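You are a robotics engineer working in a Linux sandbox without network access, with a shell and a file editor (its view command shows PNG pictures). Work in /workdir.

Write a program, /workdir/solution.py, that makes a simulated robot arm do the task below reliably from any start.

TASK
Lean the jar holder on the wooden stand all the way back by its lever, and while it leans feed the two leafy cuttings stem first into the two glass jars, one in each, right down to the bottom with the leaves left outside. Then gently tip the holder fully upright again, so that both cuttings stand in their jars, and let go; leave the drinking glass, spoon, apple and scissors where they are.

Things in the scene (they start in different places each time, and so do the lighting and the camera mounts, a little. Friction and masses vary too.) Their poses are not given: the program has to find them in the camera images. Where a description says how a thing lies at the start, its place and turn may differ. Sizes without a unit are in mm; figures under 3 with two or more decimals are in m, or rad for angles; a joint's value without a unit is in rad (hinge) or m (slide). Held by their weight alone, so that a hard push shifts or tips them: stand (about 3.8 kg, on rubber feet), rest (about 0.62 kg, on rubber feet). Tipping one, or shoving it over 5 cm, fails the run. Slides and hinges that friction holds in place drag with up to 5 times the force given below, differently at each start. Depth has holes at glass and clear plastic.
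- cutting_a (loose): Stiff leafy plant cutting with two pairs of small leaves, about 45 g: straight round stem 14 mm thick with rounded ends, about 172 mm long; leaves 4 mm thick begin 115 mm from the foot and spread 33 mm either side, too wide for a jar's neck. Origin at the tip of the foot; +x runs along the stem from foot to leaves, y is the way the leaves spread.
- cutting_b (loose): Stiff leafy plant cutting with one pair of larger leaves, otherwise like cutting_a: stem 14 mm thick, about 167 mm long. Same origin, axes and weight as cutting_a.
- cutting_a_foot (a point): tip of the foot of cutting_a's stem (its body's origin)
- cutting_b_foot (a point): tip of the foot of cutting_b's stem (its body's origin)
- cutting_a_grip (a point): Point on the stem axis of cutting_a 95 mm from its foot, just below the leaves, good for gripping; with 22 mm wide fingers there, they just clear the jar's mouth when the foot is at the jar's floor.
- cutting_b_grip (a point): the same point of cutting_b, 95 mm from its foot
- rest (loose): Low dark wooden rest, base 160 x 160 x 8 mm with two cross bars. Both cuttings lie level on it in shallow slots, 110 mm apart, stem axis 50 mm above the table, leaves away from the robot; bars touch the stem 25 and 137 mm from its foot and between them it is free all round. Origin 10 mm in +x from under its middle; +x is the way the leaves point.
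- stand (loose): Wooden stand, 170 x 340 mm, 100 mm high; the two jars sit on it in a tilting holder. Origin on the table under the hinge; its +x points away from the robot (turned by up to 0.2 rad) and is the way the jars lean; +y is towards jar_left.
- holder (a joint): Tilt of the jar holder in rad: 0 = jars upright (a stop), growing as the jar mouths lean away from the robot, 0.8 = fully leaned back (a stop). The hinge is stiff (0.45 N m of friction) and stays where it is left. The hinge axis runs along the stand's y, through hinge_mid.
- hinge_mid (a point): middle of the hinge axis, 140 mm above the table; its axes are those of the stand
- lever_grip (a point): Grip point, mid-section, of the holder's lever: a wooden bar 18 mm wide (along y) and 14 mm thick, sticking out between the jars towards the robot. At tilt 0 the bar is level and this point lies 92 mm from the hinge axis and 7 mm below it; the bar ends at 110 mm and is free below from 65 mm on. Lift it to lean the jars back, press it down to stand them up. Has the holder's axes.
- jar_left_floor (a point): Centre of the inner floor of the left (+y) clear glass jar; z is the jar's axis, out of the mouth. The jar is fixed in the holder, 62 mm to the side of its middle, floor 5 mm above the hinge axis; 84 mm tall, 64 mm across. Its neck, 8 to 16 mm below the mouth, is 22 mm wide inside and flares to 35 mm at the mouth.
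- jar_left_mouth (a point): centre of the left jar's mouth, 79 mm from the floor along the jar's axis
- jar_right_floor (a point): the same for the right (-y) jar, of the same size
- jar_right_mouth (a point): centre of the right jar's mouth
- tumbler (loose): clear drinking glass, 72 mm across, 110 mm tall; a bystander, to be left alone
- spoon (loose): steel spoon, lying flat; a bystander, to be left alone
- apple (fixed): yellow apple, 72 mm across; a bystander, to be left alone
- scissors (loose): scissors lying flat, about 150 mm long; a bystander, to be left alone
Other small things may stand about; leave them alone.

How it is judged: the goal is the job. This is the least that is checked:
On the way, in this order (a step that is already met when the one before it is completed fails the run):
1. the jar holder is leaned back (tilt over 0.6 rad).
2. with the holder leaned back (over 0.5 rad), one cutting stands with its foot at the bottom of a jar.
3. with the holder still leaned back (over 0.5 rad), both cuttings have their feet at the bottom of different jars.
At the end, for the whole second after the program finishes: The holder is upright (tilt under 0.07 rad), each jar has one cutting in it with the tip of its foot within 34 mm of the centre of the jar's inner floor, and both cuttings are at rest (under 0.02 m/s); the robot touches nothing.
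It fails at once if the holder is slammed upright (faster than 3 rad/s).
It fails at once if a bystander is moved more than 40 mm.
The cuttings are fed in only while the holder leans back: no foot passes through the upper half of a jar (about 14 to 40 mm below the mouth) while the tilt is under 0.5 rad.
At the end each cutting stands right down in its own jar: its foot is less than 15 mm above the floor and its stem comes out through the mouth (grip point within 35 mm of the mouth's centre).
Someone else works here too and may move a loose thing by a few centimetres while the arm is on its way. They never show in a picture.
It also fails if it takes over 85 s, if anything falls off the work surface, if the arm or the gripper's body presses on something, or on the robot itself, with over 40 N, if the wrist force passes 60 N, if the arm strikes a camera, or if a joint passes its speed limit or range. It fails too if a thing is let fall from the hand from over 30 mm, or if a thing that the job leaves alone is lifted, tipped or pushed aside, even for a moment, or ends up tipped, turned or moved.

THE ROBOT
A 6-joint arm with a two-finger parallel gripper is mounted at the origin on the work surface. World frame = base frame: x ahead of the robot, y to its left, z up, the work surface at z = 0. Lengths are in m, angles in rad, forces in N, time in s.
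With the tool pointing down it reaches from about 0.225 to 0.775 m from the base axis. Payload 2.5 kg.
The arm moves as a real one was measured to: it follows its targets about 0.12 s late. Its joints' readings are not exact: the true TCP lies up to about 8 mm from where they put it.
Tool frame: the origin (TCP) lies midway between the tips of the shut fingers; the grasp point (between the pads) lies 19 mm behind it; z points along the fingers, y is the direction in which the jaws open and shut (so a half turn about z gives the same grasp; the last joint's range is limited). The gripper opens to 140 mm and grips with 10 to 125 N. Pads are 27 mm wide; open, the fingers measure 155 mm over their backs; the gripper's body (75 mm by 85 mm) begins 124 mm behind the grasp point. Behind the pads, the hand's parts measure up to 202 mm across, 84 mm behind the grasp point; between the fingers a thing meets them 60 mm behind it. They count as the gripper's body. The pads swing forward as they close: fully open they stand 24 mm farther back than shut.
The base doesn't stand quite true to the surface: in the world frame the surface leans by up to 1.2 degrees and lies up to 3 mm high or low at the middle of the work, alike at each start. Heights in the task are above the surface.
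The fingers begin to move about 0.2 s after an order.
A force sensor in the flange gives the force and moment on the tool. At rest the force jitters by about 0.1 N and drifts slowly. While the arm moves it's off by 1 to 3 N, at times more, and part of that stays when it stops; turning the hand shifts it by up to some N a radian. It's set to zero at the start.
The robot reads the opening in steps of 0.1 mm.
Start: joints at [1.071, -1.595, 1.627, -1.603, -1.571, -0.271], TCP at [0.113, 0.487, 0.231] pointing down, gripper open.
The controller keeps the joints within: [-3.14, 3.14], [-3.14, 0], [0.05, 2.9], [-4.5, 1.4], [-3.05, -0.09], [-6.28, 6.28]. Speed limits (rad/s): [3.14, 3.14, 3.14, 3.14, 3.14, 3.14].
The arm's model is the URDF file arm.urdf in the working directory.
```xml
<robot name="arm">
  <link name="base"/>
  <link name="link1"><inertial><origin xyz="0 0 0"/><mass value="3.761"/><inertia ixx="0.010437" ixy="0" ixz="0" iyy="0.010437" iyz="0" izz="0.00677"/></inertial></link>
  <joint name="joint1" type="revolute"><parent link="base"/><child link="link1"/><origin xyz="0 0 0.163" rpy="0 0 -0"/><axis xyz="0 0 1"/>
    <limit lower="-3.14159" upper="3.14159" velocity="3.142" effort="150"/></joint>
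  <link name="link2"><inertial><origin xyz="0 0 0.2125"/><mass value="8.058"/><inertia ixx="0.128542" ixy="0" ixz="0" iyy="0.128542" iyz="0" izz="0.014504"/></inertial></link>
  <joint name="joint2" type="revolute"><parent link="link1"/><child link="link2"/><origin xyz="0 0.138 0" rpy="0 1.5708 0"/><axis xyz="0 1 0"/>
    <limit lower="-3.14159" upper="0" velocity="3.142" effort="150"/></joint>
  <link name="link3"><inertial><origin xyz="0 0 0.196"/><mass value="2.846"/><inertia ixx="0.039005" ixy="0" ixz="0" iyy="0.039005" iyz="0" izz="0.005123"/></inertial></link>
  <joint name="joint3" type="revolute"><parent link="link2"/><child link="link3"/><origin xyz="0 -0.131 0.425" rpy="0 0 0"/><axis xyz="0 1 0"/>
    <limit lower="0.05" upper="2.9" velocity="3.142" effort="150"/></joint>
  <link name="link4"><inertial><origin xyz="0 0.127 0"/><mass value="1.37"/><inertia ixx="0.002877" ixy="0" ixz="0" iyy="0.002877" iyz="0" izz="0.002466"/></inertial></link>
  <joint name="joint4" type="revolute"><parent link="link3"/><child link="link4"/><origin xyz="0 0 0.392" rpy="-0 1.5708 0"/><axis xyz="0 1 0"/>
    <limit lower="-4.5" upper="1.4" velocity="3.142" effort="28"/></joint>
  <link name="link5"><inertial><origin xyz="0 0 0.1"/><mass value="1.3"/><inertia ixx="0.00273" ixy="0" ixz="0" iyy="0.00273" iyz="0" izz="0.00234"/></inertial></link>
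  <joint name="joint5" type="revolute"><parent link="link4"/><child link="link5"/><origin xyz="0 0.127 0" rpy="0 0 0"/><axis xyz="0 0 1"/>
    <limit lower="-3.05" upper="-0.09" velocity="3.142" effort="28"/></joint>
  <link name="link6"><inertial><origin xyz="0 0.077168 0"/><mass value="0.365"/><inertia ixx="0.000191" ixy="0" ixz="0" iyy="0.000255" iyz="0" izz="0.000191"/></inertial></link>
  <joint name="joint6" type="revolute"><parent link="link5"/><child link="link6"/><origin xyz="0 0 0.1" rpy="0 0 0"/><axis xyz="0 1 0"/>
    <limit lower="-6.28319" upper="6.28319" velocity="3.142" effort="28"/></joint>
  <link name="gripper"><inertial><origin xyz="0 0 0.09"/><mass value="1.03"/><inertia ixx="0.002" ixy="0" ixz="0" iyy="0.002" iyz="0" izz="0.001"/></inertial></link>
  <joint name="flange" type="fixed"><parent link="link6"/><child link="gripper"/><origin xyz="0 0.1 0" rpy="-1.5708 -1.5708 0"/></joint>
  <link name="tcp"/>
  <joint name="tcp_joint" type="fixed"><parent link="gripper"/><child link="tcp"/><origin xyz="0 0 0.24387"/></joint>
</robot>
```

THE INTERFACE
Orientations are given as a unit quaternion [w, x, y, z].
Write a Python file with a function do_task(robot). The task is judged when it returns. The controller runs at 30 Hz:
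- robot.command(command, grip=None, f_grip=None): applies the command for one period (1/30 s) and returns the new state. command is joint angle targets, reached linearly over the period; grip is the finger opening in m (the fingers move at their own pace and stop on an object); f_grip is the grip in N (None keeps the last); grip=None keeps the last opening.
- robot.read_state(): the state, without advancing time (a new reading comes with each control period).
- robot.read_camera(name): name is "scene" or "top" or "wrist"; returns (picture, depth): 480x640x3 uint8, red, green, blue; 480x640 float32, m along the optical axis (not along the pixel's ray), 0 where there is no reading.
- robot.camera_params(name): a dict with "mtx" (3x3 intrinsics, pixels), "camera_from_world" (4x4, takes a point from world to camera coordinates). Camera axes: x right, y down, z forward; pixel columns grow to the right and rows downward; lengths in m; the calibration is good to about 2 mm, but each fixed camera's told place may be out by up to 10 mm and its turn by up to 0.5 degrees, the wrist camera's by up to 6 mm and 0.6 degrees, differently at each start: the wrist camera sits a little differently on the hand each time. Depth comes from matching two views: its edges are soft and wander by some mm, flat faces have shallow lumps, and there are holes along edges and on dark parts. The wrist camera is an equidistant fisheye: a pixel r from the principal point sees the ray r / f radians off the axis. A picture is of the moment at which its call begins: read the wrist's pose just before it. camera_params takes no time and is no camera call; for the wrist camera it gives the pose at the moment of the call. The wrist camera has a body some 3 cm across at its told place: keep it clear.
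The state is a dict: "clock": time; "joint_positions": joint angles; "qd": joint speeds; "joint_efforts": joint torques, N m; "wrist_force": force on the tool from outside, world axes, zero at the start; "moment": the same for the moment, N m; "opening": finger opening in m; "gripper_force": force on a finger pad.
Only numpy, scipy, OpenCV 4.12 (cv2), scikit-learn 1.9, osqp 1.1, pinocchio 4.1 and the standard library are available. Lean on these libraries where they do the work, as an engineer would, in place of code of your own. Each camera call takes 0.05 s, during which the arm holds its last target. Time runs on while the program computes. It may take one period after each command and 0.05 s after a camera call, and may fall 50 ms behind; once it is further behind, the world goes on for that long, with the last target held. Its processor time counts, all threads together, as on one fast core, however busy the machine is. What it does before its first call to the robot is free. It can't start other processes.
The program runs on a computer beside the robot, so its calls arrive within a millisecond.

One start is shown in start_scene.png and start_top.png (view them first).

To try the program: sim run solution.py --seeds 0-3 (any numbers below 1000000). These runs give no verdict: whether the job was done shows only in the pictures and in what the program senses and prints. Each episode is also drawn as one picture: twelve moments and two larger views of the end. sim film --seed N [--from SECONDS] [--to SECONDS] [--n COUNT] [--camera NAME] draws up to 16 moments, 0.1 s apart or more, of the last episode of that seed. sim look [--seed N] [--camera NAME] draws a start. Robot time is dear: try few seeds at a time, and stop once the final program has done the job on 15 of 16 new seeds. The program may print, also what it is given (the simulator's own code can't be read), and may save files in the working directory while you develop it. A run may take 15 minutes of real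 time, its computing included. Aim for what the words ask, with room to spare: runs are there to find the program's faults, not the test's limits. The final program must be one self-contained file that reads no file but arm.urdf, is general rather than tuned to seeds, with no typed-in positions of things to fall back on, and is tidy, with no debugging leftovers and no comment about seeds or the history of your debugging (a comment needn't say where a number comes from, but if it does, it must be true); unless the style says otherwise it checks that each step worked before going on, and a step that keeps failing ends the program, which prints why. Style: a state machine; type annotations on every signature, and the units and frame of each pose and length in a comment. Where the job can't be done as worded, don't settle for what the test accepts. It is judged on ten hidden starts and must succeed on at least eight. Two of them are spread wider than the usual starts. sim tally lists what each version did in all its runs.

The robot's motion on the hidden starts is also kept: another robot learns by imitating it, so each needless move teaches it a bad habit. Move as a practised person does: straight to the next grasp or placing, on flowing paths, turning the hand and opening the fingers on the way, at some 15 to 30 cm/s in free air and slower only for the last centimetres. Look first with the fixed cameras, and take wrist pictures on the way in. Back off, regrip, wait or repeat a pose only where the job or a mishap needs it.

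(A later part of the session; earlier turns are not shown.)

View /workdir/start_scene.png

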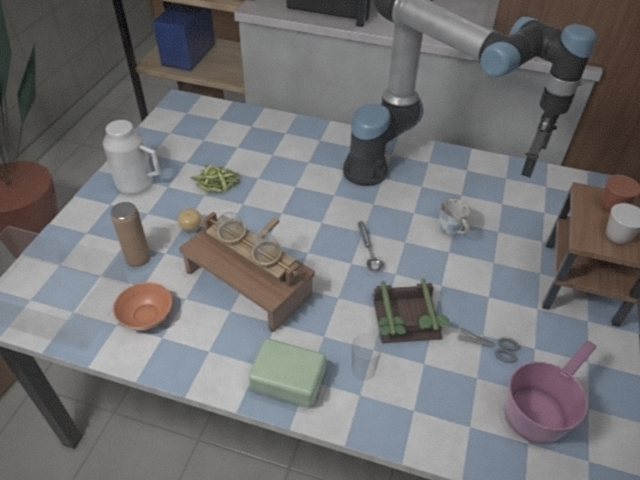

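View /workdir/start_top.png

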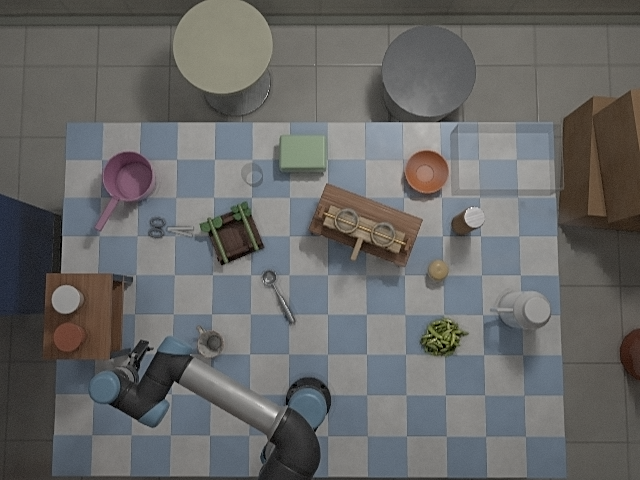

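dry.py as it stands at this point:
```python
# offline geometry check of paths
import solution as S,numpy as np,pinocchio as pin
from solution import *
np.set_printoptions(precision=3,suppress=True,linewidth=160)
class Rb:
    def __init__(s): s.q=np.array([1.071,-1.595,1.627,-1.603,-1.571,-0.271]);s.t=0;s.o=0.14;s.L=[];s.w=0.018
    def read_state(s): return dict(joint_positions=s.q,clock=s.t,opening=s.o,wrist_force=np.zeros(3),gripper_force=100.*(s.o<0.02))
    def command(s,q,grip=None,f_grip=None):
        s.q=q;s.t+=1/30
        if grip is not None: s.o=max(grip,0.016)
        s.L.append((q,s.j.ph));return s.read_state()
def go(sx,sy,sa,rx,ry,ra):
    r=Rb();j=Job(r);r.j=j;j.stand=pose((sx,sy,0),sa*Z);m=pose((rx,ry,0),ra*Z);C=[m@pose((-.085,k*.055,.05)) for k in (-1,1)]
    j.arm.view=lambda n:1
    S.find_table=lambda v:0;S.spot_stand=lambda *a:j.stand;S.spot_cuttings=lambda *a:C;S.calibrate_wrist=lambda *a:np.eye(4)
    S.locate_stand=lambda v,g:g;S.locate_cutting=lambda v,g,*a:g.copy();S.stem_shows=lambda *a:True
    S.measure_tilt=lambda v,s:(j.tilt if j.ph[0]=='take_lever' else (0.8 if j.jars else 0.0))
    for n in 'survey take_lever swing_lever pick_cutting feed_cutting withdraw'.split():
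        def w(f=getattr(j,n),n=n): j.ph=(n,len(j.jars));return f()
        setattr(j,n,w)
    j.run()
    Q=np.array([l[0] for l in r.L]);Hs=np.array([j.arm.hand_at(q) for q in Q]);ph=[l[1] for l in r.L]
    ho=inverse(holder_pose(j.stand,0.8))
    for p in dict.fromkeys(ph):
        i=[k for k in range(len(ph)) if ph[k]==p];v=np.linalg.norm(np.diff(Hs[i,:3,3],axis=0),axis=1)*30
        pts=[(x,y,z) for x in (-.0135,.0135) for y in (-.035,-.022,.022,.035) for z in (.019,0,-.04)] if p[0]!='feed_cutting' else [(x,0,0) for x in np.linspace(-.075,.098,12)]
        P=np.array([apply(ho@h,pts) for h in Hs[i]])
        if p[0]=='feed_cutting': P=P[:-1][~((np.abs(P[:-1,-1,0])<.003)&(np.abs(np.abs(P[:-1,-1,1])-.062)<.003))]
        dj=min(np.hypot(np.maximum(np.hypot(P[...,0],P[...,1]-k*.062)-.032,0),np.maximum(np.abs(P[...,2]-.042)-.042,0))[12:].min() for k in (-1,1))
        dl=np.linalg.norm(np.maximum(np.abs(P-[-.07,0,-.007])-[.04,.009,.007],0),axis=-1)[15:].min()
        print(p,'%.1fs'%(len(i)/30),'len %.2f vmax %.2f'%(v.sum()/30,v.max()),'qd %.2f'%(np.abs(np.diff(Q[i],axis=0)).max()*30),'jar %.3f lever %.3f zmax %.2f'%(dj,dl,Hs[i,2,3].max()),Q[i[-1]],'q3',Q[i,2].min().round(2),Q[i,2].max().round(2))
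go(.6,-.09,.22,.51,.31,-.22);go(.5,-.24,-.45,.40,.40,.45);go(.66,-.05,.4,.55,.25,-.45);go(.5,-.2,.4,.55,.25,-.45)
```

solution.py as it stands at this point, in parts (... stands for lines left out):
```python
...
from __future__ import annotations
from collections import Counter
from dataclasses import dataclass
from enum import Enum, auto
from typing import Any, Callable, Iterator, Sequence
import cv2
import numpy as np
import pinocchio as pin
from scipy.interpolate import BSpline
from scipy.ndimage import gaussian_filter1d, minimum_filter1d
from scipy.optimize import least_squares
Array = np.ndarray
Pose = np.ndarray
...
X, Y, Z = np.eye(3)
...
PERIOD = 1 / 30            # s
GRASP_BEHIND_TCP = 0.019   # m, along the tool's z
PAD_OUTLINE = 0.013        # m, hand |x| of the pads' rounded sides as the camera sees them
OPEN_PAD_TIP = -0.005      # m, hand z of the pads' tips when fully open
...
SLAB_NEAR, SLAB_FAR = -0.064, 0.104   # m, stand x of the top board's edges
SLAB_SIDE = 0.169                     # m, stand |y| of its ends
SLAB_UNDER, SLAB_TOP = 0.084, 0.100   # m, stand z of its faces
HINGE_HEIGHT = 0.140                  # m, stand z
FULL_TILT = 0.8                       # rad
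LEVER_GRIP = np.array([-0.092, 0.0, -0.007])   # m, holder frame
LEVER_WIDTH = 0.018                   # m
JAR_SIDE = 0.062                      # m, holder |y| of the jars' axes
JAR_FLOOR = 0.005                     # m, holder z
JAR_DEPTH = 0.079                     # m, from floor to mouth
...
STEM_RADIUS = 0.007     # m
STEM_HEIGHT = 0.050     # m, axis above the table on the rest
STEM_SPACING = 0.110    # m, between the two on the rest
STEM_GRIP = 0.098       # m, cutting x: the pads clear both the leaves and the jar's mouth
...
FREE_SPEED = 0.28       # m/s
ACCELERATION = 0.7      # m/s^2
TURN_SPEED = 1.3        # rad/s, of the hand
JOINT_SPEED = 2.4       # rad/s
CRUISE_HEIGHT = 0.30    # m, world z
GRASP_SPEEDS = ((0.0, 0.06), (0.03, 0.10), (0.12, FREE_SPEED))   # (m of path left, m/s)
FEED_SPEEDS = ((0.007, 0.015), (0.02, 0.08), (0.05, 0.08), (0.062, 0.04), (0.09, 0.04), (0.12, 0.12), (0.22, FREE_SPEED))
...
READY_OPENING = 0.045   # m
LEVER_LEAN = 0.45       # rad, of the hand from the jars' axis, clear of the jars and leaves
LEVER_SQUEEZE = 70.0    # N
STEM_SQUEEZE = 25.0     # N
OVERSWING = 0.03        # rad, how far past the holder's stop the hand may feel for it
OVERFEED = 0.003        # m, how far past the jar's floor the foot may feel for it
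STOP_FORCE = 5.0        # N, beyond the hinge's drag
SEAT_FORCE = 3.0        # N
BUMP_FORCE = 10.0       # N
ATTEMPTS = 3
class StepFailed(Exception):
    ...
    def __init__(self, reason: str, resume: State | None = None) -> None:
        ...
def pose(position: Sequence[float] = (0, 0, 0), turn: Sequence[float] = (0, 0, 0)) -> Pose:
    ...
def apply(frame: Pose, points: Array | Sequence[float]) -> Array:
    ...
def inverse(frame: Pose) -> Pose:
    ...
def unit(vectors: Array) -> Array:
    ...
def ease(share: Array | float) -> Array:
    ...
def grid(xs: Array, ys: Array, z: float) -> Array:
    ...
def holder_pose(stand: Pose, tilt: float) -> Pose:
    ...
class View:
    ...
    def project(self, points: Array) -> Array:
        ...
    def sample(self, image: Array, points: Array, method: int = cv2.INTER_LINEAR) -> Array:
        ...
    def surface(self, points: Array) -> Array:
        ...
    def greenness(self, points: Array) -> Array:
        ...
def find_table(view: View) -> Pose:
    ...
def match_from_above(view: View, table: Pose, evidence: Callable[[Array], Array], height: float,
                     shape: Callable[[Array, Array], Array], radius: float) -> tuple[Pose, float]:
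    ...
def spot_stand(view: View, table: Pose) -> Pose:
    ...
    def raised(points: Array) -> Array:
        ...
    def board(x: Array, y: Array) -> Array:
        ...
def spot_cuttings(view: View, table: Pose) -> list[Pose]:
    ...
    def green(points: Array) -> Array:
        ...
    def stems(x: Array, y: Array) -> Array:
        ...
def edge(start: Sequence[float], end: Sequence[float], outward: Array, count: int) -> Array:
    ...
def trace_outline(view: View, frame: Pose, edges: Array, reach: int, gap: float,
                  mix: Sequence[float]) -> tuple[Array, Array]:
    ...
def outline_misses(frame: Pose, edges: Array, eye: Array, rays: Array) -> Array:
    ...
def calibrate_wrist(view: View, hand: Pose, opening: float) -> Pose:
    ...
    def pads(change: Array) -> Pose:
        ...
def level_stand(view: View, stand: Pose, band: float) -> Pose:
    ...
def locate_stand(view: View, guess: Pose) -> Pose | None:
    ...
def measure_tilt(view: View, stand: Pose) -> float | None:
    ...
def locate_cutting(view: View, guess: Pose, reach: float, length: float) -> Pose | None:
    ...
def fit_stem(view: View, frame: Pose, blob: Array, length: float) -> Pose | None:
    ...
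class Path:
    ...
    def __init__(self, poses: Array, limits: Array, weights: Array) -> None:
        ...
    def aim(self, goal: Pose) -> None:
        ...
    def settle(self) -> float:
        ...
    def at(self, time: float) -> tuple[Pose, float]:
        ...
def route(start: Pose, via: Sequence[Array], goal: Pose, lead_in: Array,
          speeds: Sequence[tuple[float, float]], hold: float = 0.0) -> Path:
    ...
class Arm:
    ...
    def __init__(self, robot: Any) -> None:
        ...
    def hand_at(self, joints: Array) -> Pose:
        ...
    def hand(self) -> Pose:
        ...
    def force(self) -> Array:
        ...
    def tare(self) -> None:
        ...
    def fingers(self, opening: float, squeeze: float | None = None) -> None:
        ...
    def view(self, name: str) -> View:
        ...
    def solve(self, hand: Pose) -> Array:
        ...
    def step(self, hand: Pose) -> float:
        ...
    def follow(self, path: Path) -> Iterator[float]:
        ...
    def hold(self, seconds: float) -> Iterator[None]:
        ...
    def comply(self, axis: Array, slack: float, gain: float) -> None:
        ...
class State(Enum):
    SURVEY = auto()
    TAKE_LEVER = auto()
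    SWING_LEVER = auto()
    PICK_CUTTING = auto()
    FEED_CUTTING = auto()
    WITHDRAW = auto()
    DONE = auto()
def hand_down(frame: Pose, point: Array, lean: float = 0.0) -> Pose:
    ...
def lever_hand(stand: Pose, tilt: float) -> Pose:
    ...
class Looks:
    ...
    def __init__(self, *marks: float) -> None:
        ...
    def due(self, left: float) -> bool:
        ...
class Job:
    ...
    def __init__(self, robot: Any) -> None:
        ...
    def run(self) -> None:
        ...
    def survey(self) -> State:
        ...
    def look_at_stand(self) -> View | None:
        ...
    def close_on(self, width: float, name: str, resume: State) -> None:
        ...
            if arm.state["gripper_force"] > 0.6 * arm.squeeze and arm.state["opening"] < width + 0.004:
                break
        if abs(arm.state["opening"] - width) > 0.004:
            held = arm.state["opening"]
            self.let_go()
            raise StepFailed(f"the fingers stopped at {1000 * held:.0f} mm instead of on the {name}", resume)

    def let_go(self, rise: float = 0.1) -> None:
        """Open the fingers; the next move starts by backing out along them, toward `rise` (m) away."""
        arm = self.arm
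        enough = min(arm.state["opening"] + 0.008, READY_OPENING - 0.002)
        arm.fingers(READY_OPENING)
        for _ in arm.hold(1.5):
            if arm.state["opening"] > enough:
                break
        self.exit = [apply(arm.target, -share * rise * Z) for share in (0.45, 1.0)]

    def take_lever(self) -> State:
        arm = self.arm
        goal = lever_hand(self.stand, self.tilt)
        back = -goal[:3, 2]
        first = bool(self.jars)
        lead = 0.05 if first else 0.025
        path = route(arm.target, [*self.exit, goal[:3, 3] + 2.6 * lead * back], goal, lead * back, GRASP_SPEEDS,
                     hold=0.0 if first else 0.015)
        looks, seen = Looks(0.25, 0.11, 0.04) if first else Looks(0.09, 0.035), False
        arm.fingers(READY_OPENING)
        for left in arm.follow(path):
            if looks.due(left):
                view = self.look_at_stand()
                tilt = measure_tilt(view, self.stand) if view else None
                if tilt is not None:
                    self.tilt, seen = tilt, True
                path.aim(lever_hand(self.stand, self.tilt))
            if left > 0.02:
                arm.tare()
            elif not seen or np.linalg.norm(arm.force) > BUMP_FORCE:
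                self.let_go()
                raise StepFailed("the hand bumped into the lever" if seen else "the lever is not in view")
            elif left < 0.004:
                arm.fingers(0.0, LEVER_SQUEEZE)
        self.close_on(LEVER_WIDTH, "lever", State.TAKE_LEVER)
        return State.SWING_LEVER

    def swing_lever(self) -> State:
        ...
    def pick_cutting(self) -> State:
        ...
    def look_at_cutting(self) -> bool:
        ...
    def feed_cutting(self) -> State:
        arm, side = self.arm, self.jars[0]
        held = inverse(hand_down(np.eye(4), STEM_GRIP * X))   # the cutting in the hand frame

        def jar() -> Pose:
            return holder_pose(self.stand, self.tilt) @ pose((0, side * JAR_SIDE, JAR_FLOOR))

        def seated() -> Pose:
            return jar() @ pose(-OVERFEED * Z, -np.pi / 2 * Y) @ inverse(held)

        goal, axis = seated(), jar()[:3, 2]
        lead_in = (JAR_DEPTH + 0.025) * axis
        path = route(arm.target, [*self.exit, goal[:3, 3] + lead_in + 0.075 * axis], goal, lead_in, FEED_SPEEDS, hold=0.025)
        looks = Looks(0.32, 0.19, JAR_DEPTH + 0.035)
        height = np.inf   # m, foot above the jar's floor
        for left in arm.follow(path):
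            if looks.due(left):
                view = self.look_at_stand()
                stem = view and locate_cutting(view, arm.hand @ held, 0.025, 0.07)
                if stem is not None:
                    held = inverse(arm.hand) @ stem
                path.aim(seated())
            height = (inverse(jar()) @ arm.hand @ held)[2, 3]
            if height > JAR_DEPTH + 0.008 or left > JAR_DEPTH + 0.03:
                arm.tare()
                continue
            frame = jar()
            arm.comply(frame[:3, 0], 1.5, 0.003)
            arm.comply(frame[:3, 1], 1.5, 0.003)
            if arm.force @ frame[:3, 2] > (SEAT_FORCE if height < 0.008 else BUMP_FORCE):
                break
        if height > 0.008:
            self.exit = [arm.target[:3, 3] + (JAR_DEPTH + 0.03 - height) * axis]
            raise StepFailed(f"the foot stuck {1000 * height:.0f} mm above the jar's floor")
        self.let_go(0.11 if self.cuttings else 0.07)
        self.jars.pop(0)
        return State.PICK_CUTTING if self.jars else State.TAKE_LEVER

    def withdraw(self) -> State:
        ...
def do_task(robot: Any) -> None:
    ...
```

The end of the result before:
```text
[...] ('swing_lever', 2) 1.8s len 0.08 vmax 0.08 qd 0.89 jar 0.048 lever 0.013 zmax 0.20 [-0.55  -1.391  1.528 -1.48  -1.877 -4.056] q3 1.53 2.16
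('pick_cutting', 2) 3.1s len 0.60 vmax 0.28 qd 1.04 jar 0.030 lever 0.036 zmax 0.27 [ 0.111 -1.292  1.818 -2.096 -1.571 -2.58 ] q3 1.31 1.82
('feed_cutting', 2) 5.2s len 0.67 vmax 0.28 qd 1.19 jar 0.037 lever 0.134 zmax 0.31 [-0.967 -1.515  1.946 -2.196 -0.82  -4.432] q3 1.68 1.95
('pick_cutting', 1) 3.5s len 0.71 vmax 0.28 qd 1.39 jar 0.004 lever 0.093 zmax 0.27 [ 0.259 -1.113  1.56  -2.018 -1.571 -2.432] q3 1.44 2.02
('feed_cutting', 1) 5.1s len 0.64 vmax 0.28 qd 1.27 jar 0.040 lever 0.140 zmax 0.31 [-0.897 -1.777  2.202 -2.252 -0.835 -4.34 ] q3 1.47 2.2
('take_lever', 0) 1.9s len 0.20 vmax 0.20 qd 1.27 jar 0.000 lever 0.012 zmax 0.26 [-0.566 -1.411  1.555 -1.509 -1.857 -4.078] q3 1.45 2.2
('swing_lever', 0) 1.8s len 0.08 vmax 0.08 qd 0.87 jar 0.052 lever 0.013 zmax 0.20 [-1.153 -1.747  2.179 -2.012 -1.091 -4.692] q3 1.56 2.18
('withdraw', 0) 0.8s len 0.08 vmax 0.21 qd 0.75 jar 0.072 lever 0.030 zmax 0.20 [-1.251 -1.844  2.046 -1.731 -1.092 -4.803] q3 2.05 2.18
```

```bash
cd /workdir; python3 - <<'E'
s=open('src.py').read()
s=s.replace('''    def let_go(self, rise: float = 0.1) -> None:
        """Open the fingers; the next move starts by backing out along them, toward `rise` (m) away."""''','''    def let_go(self, back: float = 0.1, out: float = 0.0) -> None:
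        """Open the fingers. The next move first heads `back` (m) along them and `out` (m) along hand -x."""''')
s=s.replace("self.exit = [apply(arm.target, -share * rise * Z) for share in (0.45, 1.0)]","self.exit = list(apply(arm.target, [(0, 0, -0.04), (-out, 0, -back)]))")
s=s.replace("self.let_go(0.11 if self.cuttings else 0.07)","self.let_go(*((0.11, 0.05) if self.cuttings else (0.085, 0.005)))")
s=s.replace("hold=0.0 if first else 0.015","hold=0.0 if first else 0.02")
open('src.py','w').write(s)
s=open('dry.py').read()
s=s.replace("        pts=[","        ho=inverse(holder_pose(j.stand,0.0 if p==('take_lever',2) else 0.8))\n        if p[0] in('swing_lever','withdraw'):continue\n        pts=[").replace("[12:].min()","[15:].min()")
open('dry.py','w').write(s)
E
python3 mk.py; python3 dry.py | grep -E "1\)|0\)"; sim run dev.py --seeds 1; cat d/*.log
```

```text
('pick_cutting', 1) 3.4s len 0.70 vmax 0.28 qd 0.88 jar 0.020 lever 0.102 zmax 0.28 [ 0.384 -1.135  1.593 -2.029 -1.571 -2.537] q3 1.46 1.97
('feed_cutting', 1) 5.2s len 0.67 vmax 0.28 qd 0.77 jar 0.036 lever 0.136 zmax 0.31 [-0.454 -1.557  2.109 -2.773 -1.121 -3.661] q3 1.47 2.11
('take_lever', 0) 2.0s len 0.21 vmax 0.21 qd 2.21 jar 0.016 lever 0.012 zmax 0.26 [-0.334 -1.221  1.288 -1.337 -1.752 -3.668] q3 1.18 2.12
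('pick_cutting', 1) 4.3s len 0.94 vmax 0.28 qd 0.79 jar 0.015 lever 0.056 zmax 0.28 [ 0.639 -1.236  1.741 -2.075 -1.571 -2.952] q3 1.62 2.22
('feed_cutting', 1) 6.3s len 0.98 vmax 0.28 qd 0.55 jar 0.030 lever 0.133 zmax 0.31 [-0.63  -1.614  2.192 -2.911 -1.446 -3.271] q3 1.63 2.19
('take_lever', 0) 2.0s len 0.21 vmax 0.21 qd 2.40 jar 0.016 lever 0.012 zmax 0.26 [-0.674 -1.34   1.434 -1.323 -1.647 -3.353] q3 1.32 2.2
('pick_cutting', 1) 3.1s len 0.60 vmax 0.28 qd 1.20 jar 0.021 lever 0.104 zmax 0.28 [ 0.259 -1.113  1.56  -2.018 -1.571 -2.432] q3 1.42 1.79
('feed_cutting', 1) 4.9s len 0.58 vmax 0.28 qd 1.15 jar 0.039 lever 0.139 zmax 0.31 [-0.381 -1.435  1.965 -2.705 -1.058 -3.759] q3 1.45 1.97
('take_lever', 0) 2.0s len 0.21 vmax 0.21 qd 2.12 jar 0.016 lever 0.012 zmax 0.26 [-0.241 -1.084  1.095 -1.297 -1.777 -3.753] q3 0.97 1.98
('pick_cutting', 1) 3.5s len 0.71 vmax 0.28 qd 1.33 jar 0.026 lever 0.110 zmax 0.28 [ 0.259 -1.113  1.56  -2.018 -1.571 -2.432] q3 1.44 1.96
('feed_cutting', 1) 5.1s len 0.64 vmax 0.28 qd 1.27 jar 0.040 lever 0.140 zmax 0.31 [-0.897 -1.777  2.202 -2.252 -0.835 -4.34 ] q3 1.47 2.2
('take_lever', 0) 2.0s len 0.21 vmax 0.21 qd 1.27 jar 0.016 lever 0.012 zmax 0.26 [-0.566 -1.411  1.555 -1.509 -1.857 -4.078] q3 1.45 2.2
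seed 1: ran (30.27 s, 0.07 s of it while the program computed)
  peaks (forces smoothed over 0.04 s; joint_speed as a share of its limit): {'wrist_N': 42.59, 'joint_speed': 0.76}
  printed:
    Both cuttings stand in their jars and the holder is upright.
    tag 208_491
seed 1 drawn, picture: /workdir/pics/film_6_1.png
1 run
2.3333 stand None
2.3333 tilt 0.2496 None
2.9167 stand [ 0.6154 -0.0995 -0.0092  0.0223 -0.0003  0.2163]
2.9167 tilt 0.1020 0.6935
3.7000 stand [ 0.6152 -0.1003 -0.0091  0.0195  0.0008  0.2169]
3.7000 tilt 0.0376 0.0865
4.7500 closed 0.0156 [-0.0001  0.0004  0.    ] [-6.8  6.5  9.5]
4.7833   sw 0.0868 [-4.9  7.8  7.2] [2.1 1.7 1. ] [-0.   0.1  0. ]
4.8167   sw 0.0869 [-5.   7.8  7.2] [2.  1.8 1. ] [-0.   0.2  0. ]
4.8500   sw 0.0874 [-4.2  6.6  5.9] [1.8 1.7 0.9] [-0.1  0.3  0. ]
4.8833   sw 0.0888 [-1.4  4.7  1.8] [1.3 1.2 0.7] [-0.1  0.3  0. ]
4.9167   sw 0.0923 [ 4.   1.8 -4.4] [0.4 0.3 0.2] [-0.1  0.3  0. ]
4.9500   sw 0.0991 [ 3.8  0.3 -4. ] [0.2 0.1 0.2] [-0.1  0.3  0. ]
4.9833   sw 0.1101 [ 2.7 -0.1 -3.2] [0.1 0.1 0.2] [-0.1  0.3  0. ]
5.0167   sw 0.1258 [ 2.7  1.  -2.8] [0.2 0.3 0.2] [-0.1  0.3  0. ]
5.0500   sw 0.1458 [ 0.3  1.9 -3.5] [0.3 0.7 0.3] [-0.1  0.3  0. ]
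5.0833   sw 0.1691 [-1.2  3.2 -3.1] [0.5 1.2 0.3] [-0.1  0.3  0. ]
5.1167   sw 0.1947 [-2.7  2.5 -2.5] [0.6 1.7 0.4] [-0.1  0.3  0. ]
5.1500   sw 0.2217 [-4.8  2.4 -2. ] [0.6 2.2 0.4] [-0.1  0.3  0. ]
5.1833   sw 0.2496 [-6.4  2.7 -1.7] [0.6 2.6 0.4] [-0.1  0.3  0. ]
5.2167   sw 0.2780 [-7.1  3.2 -2.5] [0.5 2.9 0.4] [-0.1  0.3  0. ]
5.2500   sw 0.3066 [-8.2  2.9 -3.6] [0.5 3.1 0.4] [-0.1  0.3  0. ]
5.2833   sw 0.3354 [-9.4  1.9 -3.2] [0.4 3.3 0.3] [-0.2  0.3  0. ]
5.3167   sw 0.3643 [-10.3   2.1  -1.8] [0.4 3.5 0.3] [-0.3  0.3  0.1]
5.3500   sw 0.3932 [-10.3   0.6  -2.7] [0.3 3.5 0.3] [-0.3  0.3  0.1]
5.3833   sw 0.4221 [-10.2   1.2  -3.4] [0.2 3.6 0.2] [-0.4  0.3  0.1]
5.4167   sw 0.4510 [-9.4  0.9 -3.5] [0.2 3.5 0.2] [-0.4  0.3  0.1]
5.4500   sw 0.4799 [-9.6  0.8 -3.2] [0.1 3.5 0.2] [-0.5  0.3  0.2]
5.4833   sw 0.5087 [-9.6  1.5 -3.1] [0.  3.5 0.1] [-0.5  0.2  0.2]
5.5167   sw 0.5373 [-9.8  0.7 -2.1] [-0.   3.5  0.1] [-0.6  0.2  0.2]
5.5500   sw 0.5653 [-9.4  0.2 -2.4] [-0.1  3.5  0.1] [-0.6  0.2  0.3]
5.5833   sw 0.5922 [-9.7  0.5 -2.9] [-0.1  3.5  0.1] [-0.7  0.2  0.3]
5.6167   sw 0.6174 [-10.    0.6  -3. ] [-0.2  3.5  0. ] [-0.7  0.2  0.3]
5.6500   sw 0.6406 [-8.8  0.  -3.4] [-0.2  3.5 -0. ] [-0.8  0.2  0.4]
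5.6833   sw 0.6615 [-9.3 -0.2 -2.8] [-0.3  3.4 -0. ] [-0.8  0.2  0.4]
5.7167   sw 0.6802 [-9.2 -0.6 -3.5] [-0.4  3.3 -0.1] [-0.9  0.2  0.4]
5.7500   sw 0.6967 [-8.2 -0.2 -2.4] [-0.4  3.2 -0.1] [-0.9  0.2  0.5]
5.7833   sw 0.7112 [-7.8 -1.3 -2.7] [-0.5  3.  -0.1] [-0.9  0.2  0.5]
5.8167   sw 0.7240 [-7.6 -1.2 -3.1] [-0.6  2.8 -0.2] [-0.9  0.2  0.5]
5.8500   sw 0.7351 [-7.4 -1.6 -2.8] [-0.6  2.7 -0.2] [-0.9  0.2  0.5]
5.8833   sw 0.7448 [-6.9 -1.2 -2.9] [-0.7  2.5 -0.2] [-0.9  0.1  0.5]
5.9167   sw 0.7534 [-6.7 -1.5 -3. ] [-0.7  2.4 -0.2] [-1.   0.1  0.5]
5.9500   sw 0.7611 [-6.2 -1.4 -3.3] [-0.7  2.3 -0.3] [-1.   0.1  0.5]
5.9833   sw 0.7680 [-6.7 -2.2 -3.6] [-0.8  2.2 -0.3] [-1.   0.1  0.5]
6.0167   sw 0.7743 [-5.1 -1.7 -2.8] [-0.8  2.1 -0.3] [-1.   0.1  0.5]
6.0500   sw 0.7803 [-5.2 -2.4 -2. ] [-0.8  2.  -0.3] [-1.   0.1  0.5]
6.0833   sw 0.7861 [-5.1 -2.6 -1.8] [-0.8  2.  -0.3] [-1.   0.1  0.5]
6.1167   sw 0.7917 [-4.9 -2.  -2.7] [-0.8  1.9 -0.3] [-1.   0.1  0.5]
6.1500   sw 0.7972 [-5.1 -2.  -2.8] [-0.9  1.9 -0.3] [-1.   0.1  0.5]
6.1833   sw 0.8026 [-5.4 -2.3 -2.7] [-0.9  2.  -0.3] [-1.   0.1  0.5]
6.2167   sw 0.8078 [-5.9 -1.8 -2.4] [-0.8  2.  -0.3] [-1.   0.1  0.5]
6.2500   sw 0.8125 [-6.1 -1.6 -2.2] [-0.8  2.1 -0.3] [-1.   0.1  0.5]
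6.2833   sw 0.8166 [-5.9 -1.8 -3. ] [-0.8  2.2 -0.3] [-1.   0.1  0.5]
6.3167   sw 0.8203 [-6.5 -1.9 -2.9] [-0.8  2.3 -0.3] [-1.   0.1  0.5]
6.3500   sw 0.8237 [-4.5 -2.7 -7. ] [-1.   2.1 -0.4] [-1.   0.1  0.5]
6.3833   sw 0.8267 [-5.2 -2.1 -6.7] [-0.9  2.1 -0.4] [-1.   0.1  0.5]
6.4167   sw 0.8288 [-5.6 -2.1 -5.8] [-0.9  2.1 -0.3] [-1.   0.1  0.5]
6.6833 stand [ 0.615  -0.1007 -0.0088  0.0191  0.0009  0.2181]
6.6833 tilt after 0.8090
8.2000 cutting [ 0.4249  0.2563  0.0481  0.0244  0.0116 -0.2631]
8.6500 cutting [ 0.4241  0.2553  0.0479  0.0247  0.0143 -0.2558]
9.0667 cutting [ 0.4226  0.2554  0.048   0.0252  0.0182 -0.2528]
9.9167 closed 0.0126 [0. 0. 0.] [-1.6 -0.6  1. ]
11.5833 stand None
11.5833 held 0.3137 None
12.1000 stand [ 0.6171 -0.0997 -0.0089  0.0201  0.0026  0.2183]
12.1000 held 0.1870 None
12.6167 stand [ 0.6174 -0.0991 -0.0083  0.0205  0.0014  0.2189]
12.6167 held 0.1127 [ 0.0975 -0.0006  0.0008  0.0107  3.1301 -0.0001]
13.1333   in [ 1.1 -0.7 86.6] [-0.5 -0.4  0.8] [0. 0. 0.]
13.1667   in [ 1.1 -0.6 85.2] [-0.4  0.2  0.5] [0. 0. 0.]
13.2000   in [ 1.  -0.6 83.8] [-0.7 -0.3  0.2] [0. 0. 0.]
13.2333   in [ 1.  -0.6 82.4] [ 0.2 -0.2  0.6] [0. 0. 0.]
13.2667   in [ 1.  -0.6 81.1] [0.7 0.3 0.8] [0. 0. 0.]
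13.3000   in [ 1.  -0.6 79.7] [0.  0.3 0.7] [0. 0. 0.]
13.3333   in [ 1.  -0.6 78.4] [ 0.5 -0.2  0.6] [0. 0. 0.]
13.3667   in [ 1.  -0.5 77.1] [ 0.2 -0.3  1. ] [0. 0. 0.]
13.4000   in [ 0.9 -0.5 75.7] [-0.1 -0.8  0.4] [0. 0. 0.]
13.4333   in [ 0.9 -0.5 74.4] [-0.   0.   0.4] [0. 0. 0.]
13.4667   in [ 0.9 -0.5 73.1] [-0.  -0.5  0.7] [0. 0. 0.]
13.5000   in [ 0.9 -0.5 71.7] [-0.3 -0.   0.3] [0. 0. 0.]
13.5333   in [ 0.9 -0.5 70.4] [ 0.1 -0.3  0.3] [0. 0. 0.]
13.5667   in [ 0.9 -0.5 69.1] [ 0.1 -0.7  0.4] [0. 0. 0.]
13.6000   in [ 0.9 -0.5 67.7] [ 0.2 -0.7  0.2] [0. 0. 0.]
13.6333   in [ 0.8 -0.5 66.4] [ 0.3 -0.8 -0.2] [0. 0. 0.]
13.6667   in [ 0.8 -0.5 65. ] [ 0.7 -0.3  0.9] [0. 0. 0.]
13.7000   in [ 0.8 -0.4 63.7] [ 0.6 -0.3 -0.4] [0. 0. 0.]
13.7333   in [ 0.8 -0.4 62.4] [0.3 0.  0.1] [0. 0. 0.]
13.7667   in [ 0.8 -0.4 61. ] [ 1.1 -0.3  0.4] [0. 0. 0.]
13.8000   in [ 0.8 -0.4 59.6] [ 0.7 -0.8  0.4] [0. 0. 0.]
13.8333   in [ 0.7 -0.4 58.1] [ 0.8 -0.6  0.3] [0. 0. 0.]
13.8667   in [ 0.7 -0.4 56.4] [0.9 0.  0.4] [0. 0. 0.]
13.9000   in [ 0.7 -0.4 54.7] [ 0.3 -0.   0.3] [0. 0. 0.]
13.9333   in [ 0.7 -0.4 52.8] [ 0.2 -0.   0.3] [0. 0. 0.]
13.9667   in [ 0.6 -0.4 50.7] [-0.   0.2  0.2] [0. 0. 0.]
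14.0000   in [ 0.6 -0.4 48.4] [ 0.2 -0.6  0.7] [0. 0. 0.]
14.0333   in [ 0.6 -0.3 46. ] [ 0.2 -0.2  0.3] [0. 0. 0.]
14.0667   in [ 0.6 -0.3 43.5] [-0.5 -0.7  0.2] [0. 0. 0.]
14.1000   in [ 0.5 -0.3 40.9] [-0.2  0.   0.1] [0. 0. 0.]
14.1333   in [ 0.5 -0.3 38.3] [ 0.2 -0.3  0.1] [0. 0. 0.]
14.1667   in [ 0.5 -0.3 35.7] [-0.3 -0.4  1.5] [0. 0. 0.]
14.2000   in [ 0.5 -0.2 33. ] [ 0.1 -0.2  1.1] [0. 0. 0.]
14.2333   in [ 0.4 -0.2 30.3] [-0.6 -0.3  0.6] [0. 0. 0.]
14.2667   in [ 0.4 -0.2 27.7] [-0.1 -0.6  0.1] [0. 0. 0.]
14.3000   in [ 0.4 -0.2 25. ] [ 0.2 -0.6 -0. ] [0. 0. 0.]
14.3333   in [ 0.3 -0.2 22.4] [-0.4 -0.8  0.2] [0. 0. 0.]
14.3667   in [ 0.3 -0.2 19.9] [-0.2 -0.1 -0.3] [0. 0. 0.]
14.4000   in [ 0.3 -0.1 17.4] [-0.3 -0.   0.2] [0. 0. 0.]
14.4333   in [ 0.3 -0.1 15.2] [ 0.7  0.  -0.6] [0. 0. 0.]
14.4667   in [ 0.2 -0.1 13.2] [ 0.5  0.5 -0.4] [0. 0. 0.]
14.5000   in [ 0.2 -0.1 11.4] [ 0.6  0.6 -0.9] [0. 0. 0.]
14.5333   in [ 0.2 -0.1  9.9] [ 0.3 -0.  -0.2] [0. 0. 0.]
14.5667   in [ 0.2 -0.1  8.5] [ 0.  -0.1 -0.4] [0. 0. 0.]
14.6000   in [ 0.2 -0.1  7.4] [0.8 0.  0.2] [0. 0. 0.]
14.6333   in [ 0.2 -0.   6.4] [ 0.4 -0.4  0.2] [0. 0. 0.]
14.6667   in [ 0.1 -0.   5.5] [ 0.2 -0.3  0.3] [0. 0. 0.]
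14.7000   in [ 0.1 -0.1  4.7] [ 0.5 -0.4  0.7] [0. 0. 0.]
14.7333   in [ 0.1 -0.1  4.1] [-0.2 -0.1  0.2] [0. 0. 0.]
14.7667   in [ 0.1 -0.   3.4] [ 0.3 -0.3  0.2] [0. 0. 0.]
14.8000   in [ 0.1 -0.   2.8] [ 0.2 -0.2  0. ] [0. 0. 0.]
14.8333   in [ 0.1 -0.   2.2] [ 0.4 -0.2  0.5] [0. 0. 0.]
14.8667   in [ 0.1 -0.   1.9] [ 0.2 -0.   3.2] [0. 0. 0.]
17.1000 cutting [ 0.4518  0.3627  0.049   0.0238  0.0071 -0.2587]
17.5500 cutting [ 0.4501  0.362   0.0494  0.0245  0.0126 -0.2543]
17.9667 cutting [ 0.4495  0.3616  0.0494  0.024   0.0091 -0.2512]
18.8167 closed 0.0126 [0. 0. 0.] [-0.8 -0.4  1.5]
20.3500 stand None
20.3500 held 0.3153 None
20.8667 stand None
20.8667 held 0.1883 None
21.3833 stand [ 0.6167 -0.0994 -0.0086  0.0196  0.0032  0.2172]
21.3833 held 0.1132 None
21.9000   in [ 0.   0.  86.9] [ 0.   0.4 -0.1] [0. 0. 0.]
21.9333   in [ 0.   0.  85.5] [ 0.9  0.5 -0.4] [0. 0. 0.]
21.9667   in [ 0.   0.  84.1] [ 0.9  0.5 -0.7] [0. 0. 0.]
22.0000   in [ 0.   0.  82.7] [0.9 0.3 0. ] [0. 0. 0.]
22.0333   in [ 0.   0.  81.3] [ 1.4  0.8 -0.1] [0. 0. 0.]
22.0667   in [ 0.  0. 80.] [1.4 0.4 1.1] [0. 0. 0.]
22.1000   in [ 0.   0.  78.6] [0.7 1.  0.5] [0. 0. 0.]
22.1333   in [ 0.   0.  77.3] [ 1.3  0.8 -0. ] [0. 0. 0.]
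22.1667   in [ 0.  0. 76.] [1.1 0.8 0.5] [0. 0. 0.]
22.2000   in [ 0.   0.  74.6] [0.5 0.1 0.3] [0. 0. 0.]
22.2333   in [ 0.   0.  73.3] [1.2 0.3 0.7] [0. 0. 0.]
22.2667   in [ 0.  0. 72.] [1.4 0.2 0.6] [0. 0. 0.]
22.3000   in [ 0.   0.  70.6] [0.7 0.6 0.7] [0. 0. 0.]
22.3333   in [ 0.   0.  69.3] [0.5 0.8 0.5] [0. 0. 0.]
22.3667   in [ 0.  0. 68.] [0.5 0.9 0.2] [0. 0. 0.]
22.4000   in [ 0.   0.  66.6] [ 0.5  1.  -0. ] [0. 0. 0.]
22.4333   in [ 0.   0.  65.3] [0.7 0.4 0.1] [0. 0. 0.]
22.4667   in [ 0.  0. 64.] [0.4 0.5 0.5] [0. 0. 0.]
22.5000   in [ 0.   0.  62.6] [0.1 0.6 0.2] [0. 0. 0.]
22.5333   in [ 0.   0.  61.2] [0.6 0.9 0.2] [0. 0. 0.]
22.5667   in [ 0.   0.  59.8] [0.9 1.  0.4] [0. 0. 0.]
22.6000   in [ 0.   0.  58.3] [0.5 1.4 0.6] [0. 0. 0.]
22.6333   in [ 0.  -0.  56.7] [0.3 0.3 0.2] [0. 0. 0.]
22.6667   in [ 0. -0. 55.] [0.8 0.  0.5] [0. 0. 0.]
22.7000   in [ 0.  -0.  53.1] [ 0.7 -0.1  0.3] [0. 0. 0.]
22.7333   in [ 0.  -0.  51.1] [ 0.9 -0.4  0.2] [0. 0. 0.]
22.7667   in [ 0.  -0.  48.8] [0.4 0.4 0.9] [0. 0. 0.]
22.8000   in [ 0.  -0.  46.4] [0.4 1.2 0.1] [0. 0. 0.]
22.8333   in [ 0.  -0.  43.9] [0.9 0.5 0.6] [0. 0. 0.]
22.8667   in [ 0.   0.  41.4] [1.1 0.6 0.8] [0. 0. 0.]
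22.9000   in [ 0.  -0.  38.7] [0.9 0.5 0.8] [0. 0. 0.]
22.9333   in [ 0.  -0.  36.1] [0.9 0.9 1.1] [0. 0. 0.]
22.9667   in [ 0.  -0.  33.5] [0.7 0.9 0.3] [0. 0. 0.]
23.0000   in [ 0.  -0.  30.8] [0.1 0.9 0.3] [0. 0. 0.]
23.0333   in [ 0.  -0.  28.1] [0.8 0.9 0. ] [0. 0. 0.]
23.0667   in [ 0.  -0.  25.5] [1.  1.2 0.4] [0. 0. 0.]
23.1000   in [ 0.  -0.  22.9] [ 1.1  0.7 -0.6] [0. 0. 0.]
23.1333   in [ 0.  -0.  20.3] [ 1.   0.4 -0.7] [0. 0. 0.]
23.1667   in [ 0.   0.  17.8] [1.1 0.1 0.1] [0. 0. 0.]
23.2000   in [ 0.   0.  15.6] [1.5 0.8 0.6] [0. 0. 0.]
23.2333   in [ 0.   0.  13.5] [0.9 0.3 0.2] [0. 0. 0.]
23.2667   in [ 0.   0.  11.7] [ 1.   0.7 -0.1] [0. 0. 0.]
23.3000   in [ 0.   0.  10.1] [0.6 0.8 0.3] [0. 0. 0.]
23.3333   in [0.  0.  8.7] [ 0.1  0.8 -0.2] [0. 0. 0.]
23.3667   in [0.  0.  7.6] [ 0.6  0.  -0.2] [0. 0. 0.]
23.4000   in [0.  0.  6.5] [ 1.   0.2 -0.1] [0. 0. 0.]
23.4333   in [0.  0.  5.6] [0.9 1.  0.2] [0. 0. 0.]
23.4667   in [0.  0.  4.9] [0.6 0.6 0.5] [0. 0. 0.]
23.5000   in [ 0.  -0.   4.2] [ 0.5  0.8 -0.1] [0. 0. 0.]
23.5333   in [ 0.  -0.   3.5] [ 1.   0.7 -0. ] [0. 0. 0.]
23.5667   in [0.  0.  2.9] [ 0.7  1.  -0.3] [0. 0. 0.]
23.6000   in [0.  0.  2.3] [0.8 0.6 0.3] [0. 0. 0.]
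23.6333   in [0.  0.  1.8] [ 0.8  0.4 -0.2] [0. 0. 0.]
23.6667   in [0.  0.  1.3] [1.  0.4 1.3] [0. 0. 0.]
23.7000   in [-0.   0.   1.1] [1.3 0.8 3.6] [0. 0. 0.]
24.9667 stand [ 0.6168 -0.0999 -0.0096  0.0202  0.0016  0.2159]
24.9667 tilt 0.0875 0.8038
25.4167 stand [ 0.6153 -0.1007 -0.009   0.0191  0.0011  0.2186]
25.4167 tilt 0.0315 0.8130
26.1667 closed 0.0156 [0. 0. 0.] [-1.4  1.  10.4]
26.2000   sw 0.8126 [-2.1  0.7  1.3] [ 0.3 -0.3  0.1] [0. 0. 0.]
26.2333   sw 0.8125 [-2.3 -0.   2.3] [ 0.3 -0.3  0.1] [0. 0. 0.]
26.2667   sw 0.8119 [-3.2  0.7  3.4] [ 0.5 -0.2  0.2] [0. 0. 0.]
26.3000   sw 0.8105 [-5.   1.2  5.8] [0.6 0.1 0.3] [0. 0. 0.]
26.3333   sw 0.8068 [-5.7  2.1  7.8] [0.8 0.4 0.3] [0. 0. 0.]
26.3667   sw 0.8001 [-7.   2.7  7.2] [0.9 0.7 0.4] [-0.0112 -0.0027  0.0118]
26.4000   sw 0.7893 [-7.9  2.7  7.1] [1.  1.1 0.4] [-0.0332 -0.0081  0.0346]
26.4333   sw 0.7739 [-8.4  2.5  7.1] [1.1 1.2 0.5] [-0.1 -0.   0.1]
26.4667   sw 0.7541 [-7.4  4.2  6.7] [1.2 1.1 0.5] [-0.1  0.   0.1]
26.5000   sw 0.7309 [-6.1  3.9  6.6] [1.2 0.8 0.5] [-0.1  0.   0.1]
26.5333   sw 0.7055 [-6.   2.9  6. ] [1.2 0.4 0.5] [-0.1  0.   0.1]
26.5667   sw 0.6785 [-3.5  4.2  6.3] [1.2 0.  0.5] [-0.1  0.1  0.1]
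26.6000   sw 0.6507 [-2.5  4.4  6.3] [ 1.2 -0.3  0.5] [-0.1  0.1  0.1]
26.6333   sw 0.6224 [-2.3  3.8  6.3] [ 1.2 -0.5  0.5] [-0.1  0.1  0.1]
26.6667   sw 0.5938 [-1.1  3.9  6.1] [ 1.2 -0.7  0.5] [-0.1  0.1  0.1]
26.7000   sw 0.5650 [-1.2  4.2  5.7] [ 1.2 -0.8  0.5] [-0.1  0.2  0.1]
26.7333   sw 0.5362 [-1.1  3.4  6.3] [ 1.2 -0.9  0.5] [-0.1  0.2  0.1]
26.7667   sw 0.5072 [-0.1  3.7  7.2] [ 1.3 -1.   0.5] [-0.1  0.2  0.1]
26.8000   sw 0.4783 [-0.   3.6  6.3] [ 1.3 -1.1  0.6] [-0.1  0.2  0.1]
26.8333   sw 0.4493 [0.6 4.9 6.1] [ 1.4 -1.2  0.6] [-0.1  0.2  0.1]
26.8667   sw 0.4203 [1.7 4.3 6.3] [ 1.4 -1.3  0.6] [-0.1  0.3  0.1]
26.9000   sw 0.3914 [0.9 5.3 7.4] [ 1.5 -1.4  0.6] [-0.2  0.3  0.1]
26.9333   sw 0.3623 [2.  5.3 6.8] [ 1.5 -1.4  0.6] [-0.2  0.4  0.1]
26.9667   sw 0.3333 [2.5 4.9 6.3] [ 1.5 -1.5  0.6] [-0.2  0.4  0.1]
27.0000   sw 0.3044 [3.4 5.  7.1] [ 1.6 -1.6  0.6] [-0.2  0.5  0.1]
27.0333   sw 0.2755 [3.3 6.  7.3] [ 1.6 -1.7  0.7] [-0.2  0.5  0.1]
27.0667   sw 0.2471 [4.  5.1 6.7] [ 1.6 -1.8  0.6] [-0.2  0.6  0.1]
27.1000   sw 0.2195 [4.7 4.1 6. ] [ 1.5 -2.1  0.6] [-0.2  0.6  0.1]
27.1333   sw 0.1933 [6.4 3.6 5.9] [ 1.4 -2.4  0.6] [-0.2  0.6  0.1]
27.1667   sw 0.1690 [7.6 4.  5.9] [ 1.3 -2.7  0.5] [-0.2  0.6  0.1]
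27.2000   sw 0.1469 [9.3 3.5 5.5] [ 1.2 -2.9  0.5] [-0.1  0.7  0.1]
27.2333   sw 0.1270 [10.   3.5  5.3] [ 1.1 -3.1  0.4] [-0.1  0.7  0.1]
27.2667   sw 0.1094 [10.3  3.3  4.6] [ 1.1 -3.2  0.4] [-0.   0.7  0.1]
27.3000   sw 0.0940 [10.7  3.2  4.6] [ 1.1 -3.2  0.4] [0.1 0.7 0.1]
27.3333   sw 0.0804 [11.1  3.   4.7] [ 1.1 -3.2  0.4] [0.1 0.8 0.1]
27.3667   sw 0.0685 [10.4  3.2  4.6] [ 1.1 -3.1  0.4] [0.2 0.8 0. ]
27.4000   sw 0.0581 [10.7  3.8  4.5] [ 1.2 -3.   0.4] [0.3 0.8 0. ]
27.4333   sw 0.0490 [9.6 3.6 4.6] [ 1.2 -2.8  0.4] [0.3 0.8 0. ]
27.4667   sw 0.0410 [8.7 3.2 4.4] [ 1.3 -2.7  0.4] [0.4 0.9 0. ]
27.5000   sw 0.0338 [7.9 3.7 5. ] [ 1.3 -2.5  0.4] [0.4 0.9 0. ]
27.5333   sw 0.0273 [7.6 4.2 5.3] [ 1.4 -2.3  0.4] [0.4 0.9 0. ]
27.5667   sw 0.0212 [6.7 4.2 5.3] [ 1.4 -2.1  0.5] [0.4 0.9 0. ]
27.6000   sw 0.0153 [6.9 4.  5.6] [ 1.4 -2.   0.5] [0.5 1.  0. ]
27.6333   sw 0.0097 [6.5 4.1 5.5] [ 1.4 -1.9  0.5] [0.5 1.  0. ]
27.6667   sw 0.0041 [6.3 3.7 6.2] [ 1.4 -1.9  0.5] [0.5 1.  0. ]
27.7000   sw -0.0014 [-2.6  7.4 18.5] [ 2.5 -0.9  1. ] [0.4 1.1 0. ]
27.9667 stand [ 0.6152 -0.0991 -0.0083  0.0225 -0.0011  0.2163]
27.9667 tilt after 0.0024
```

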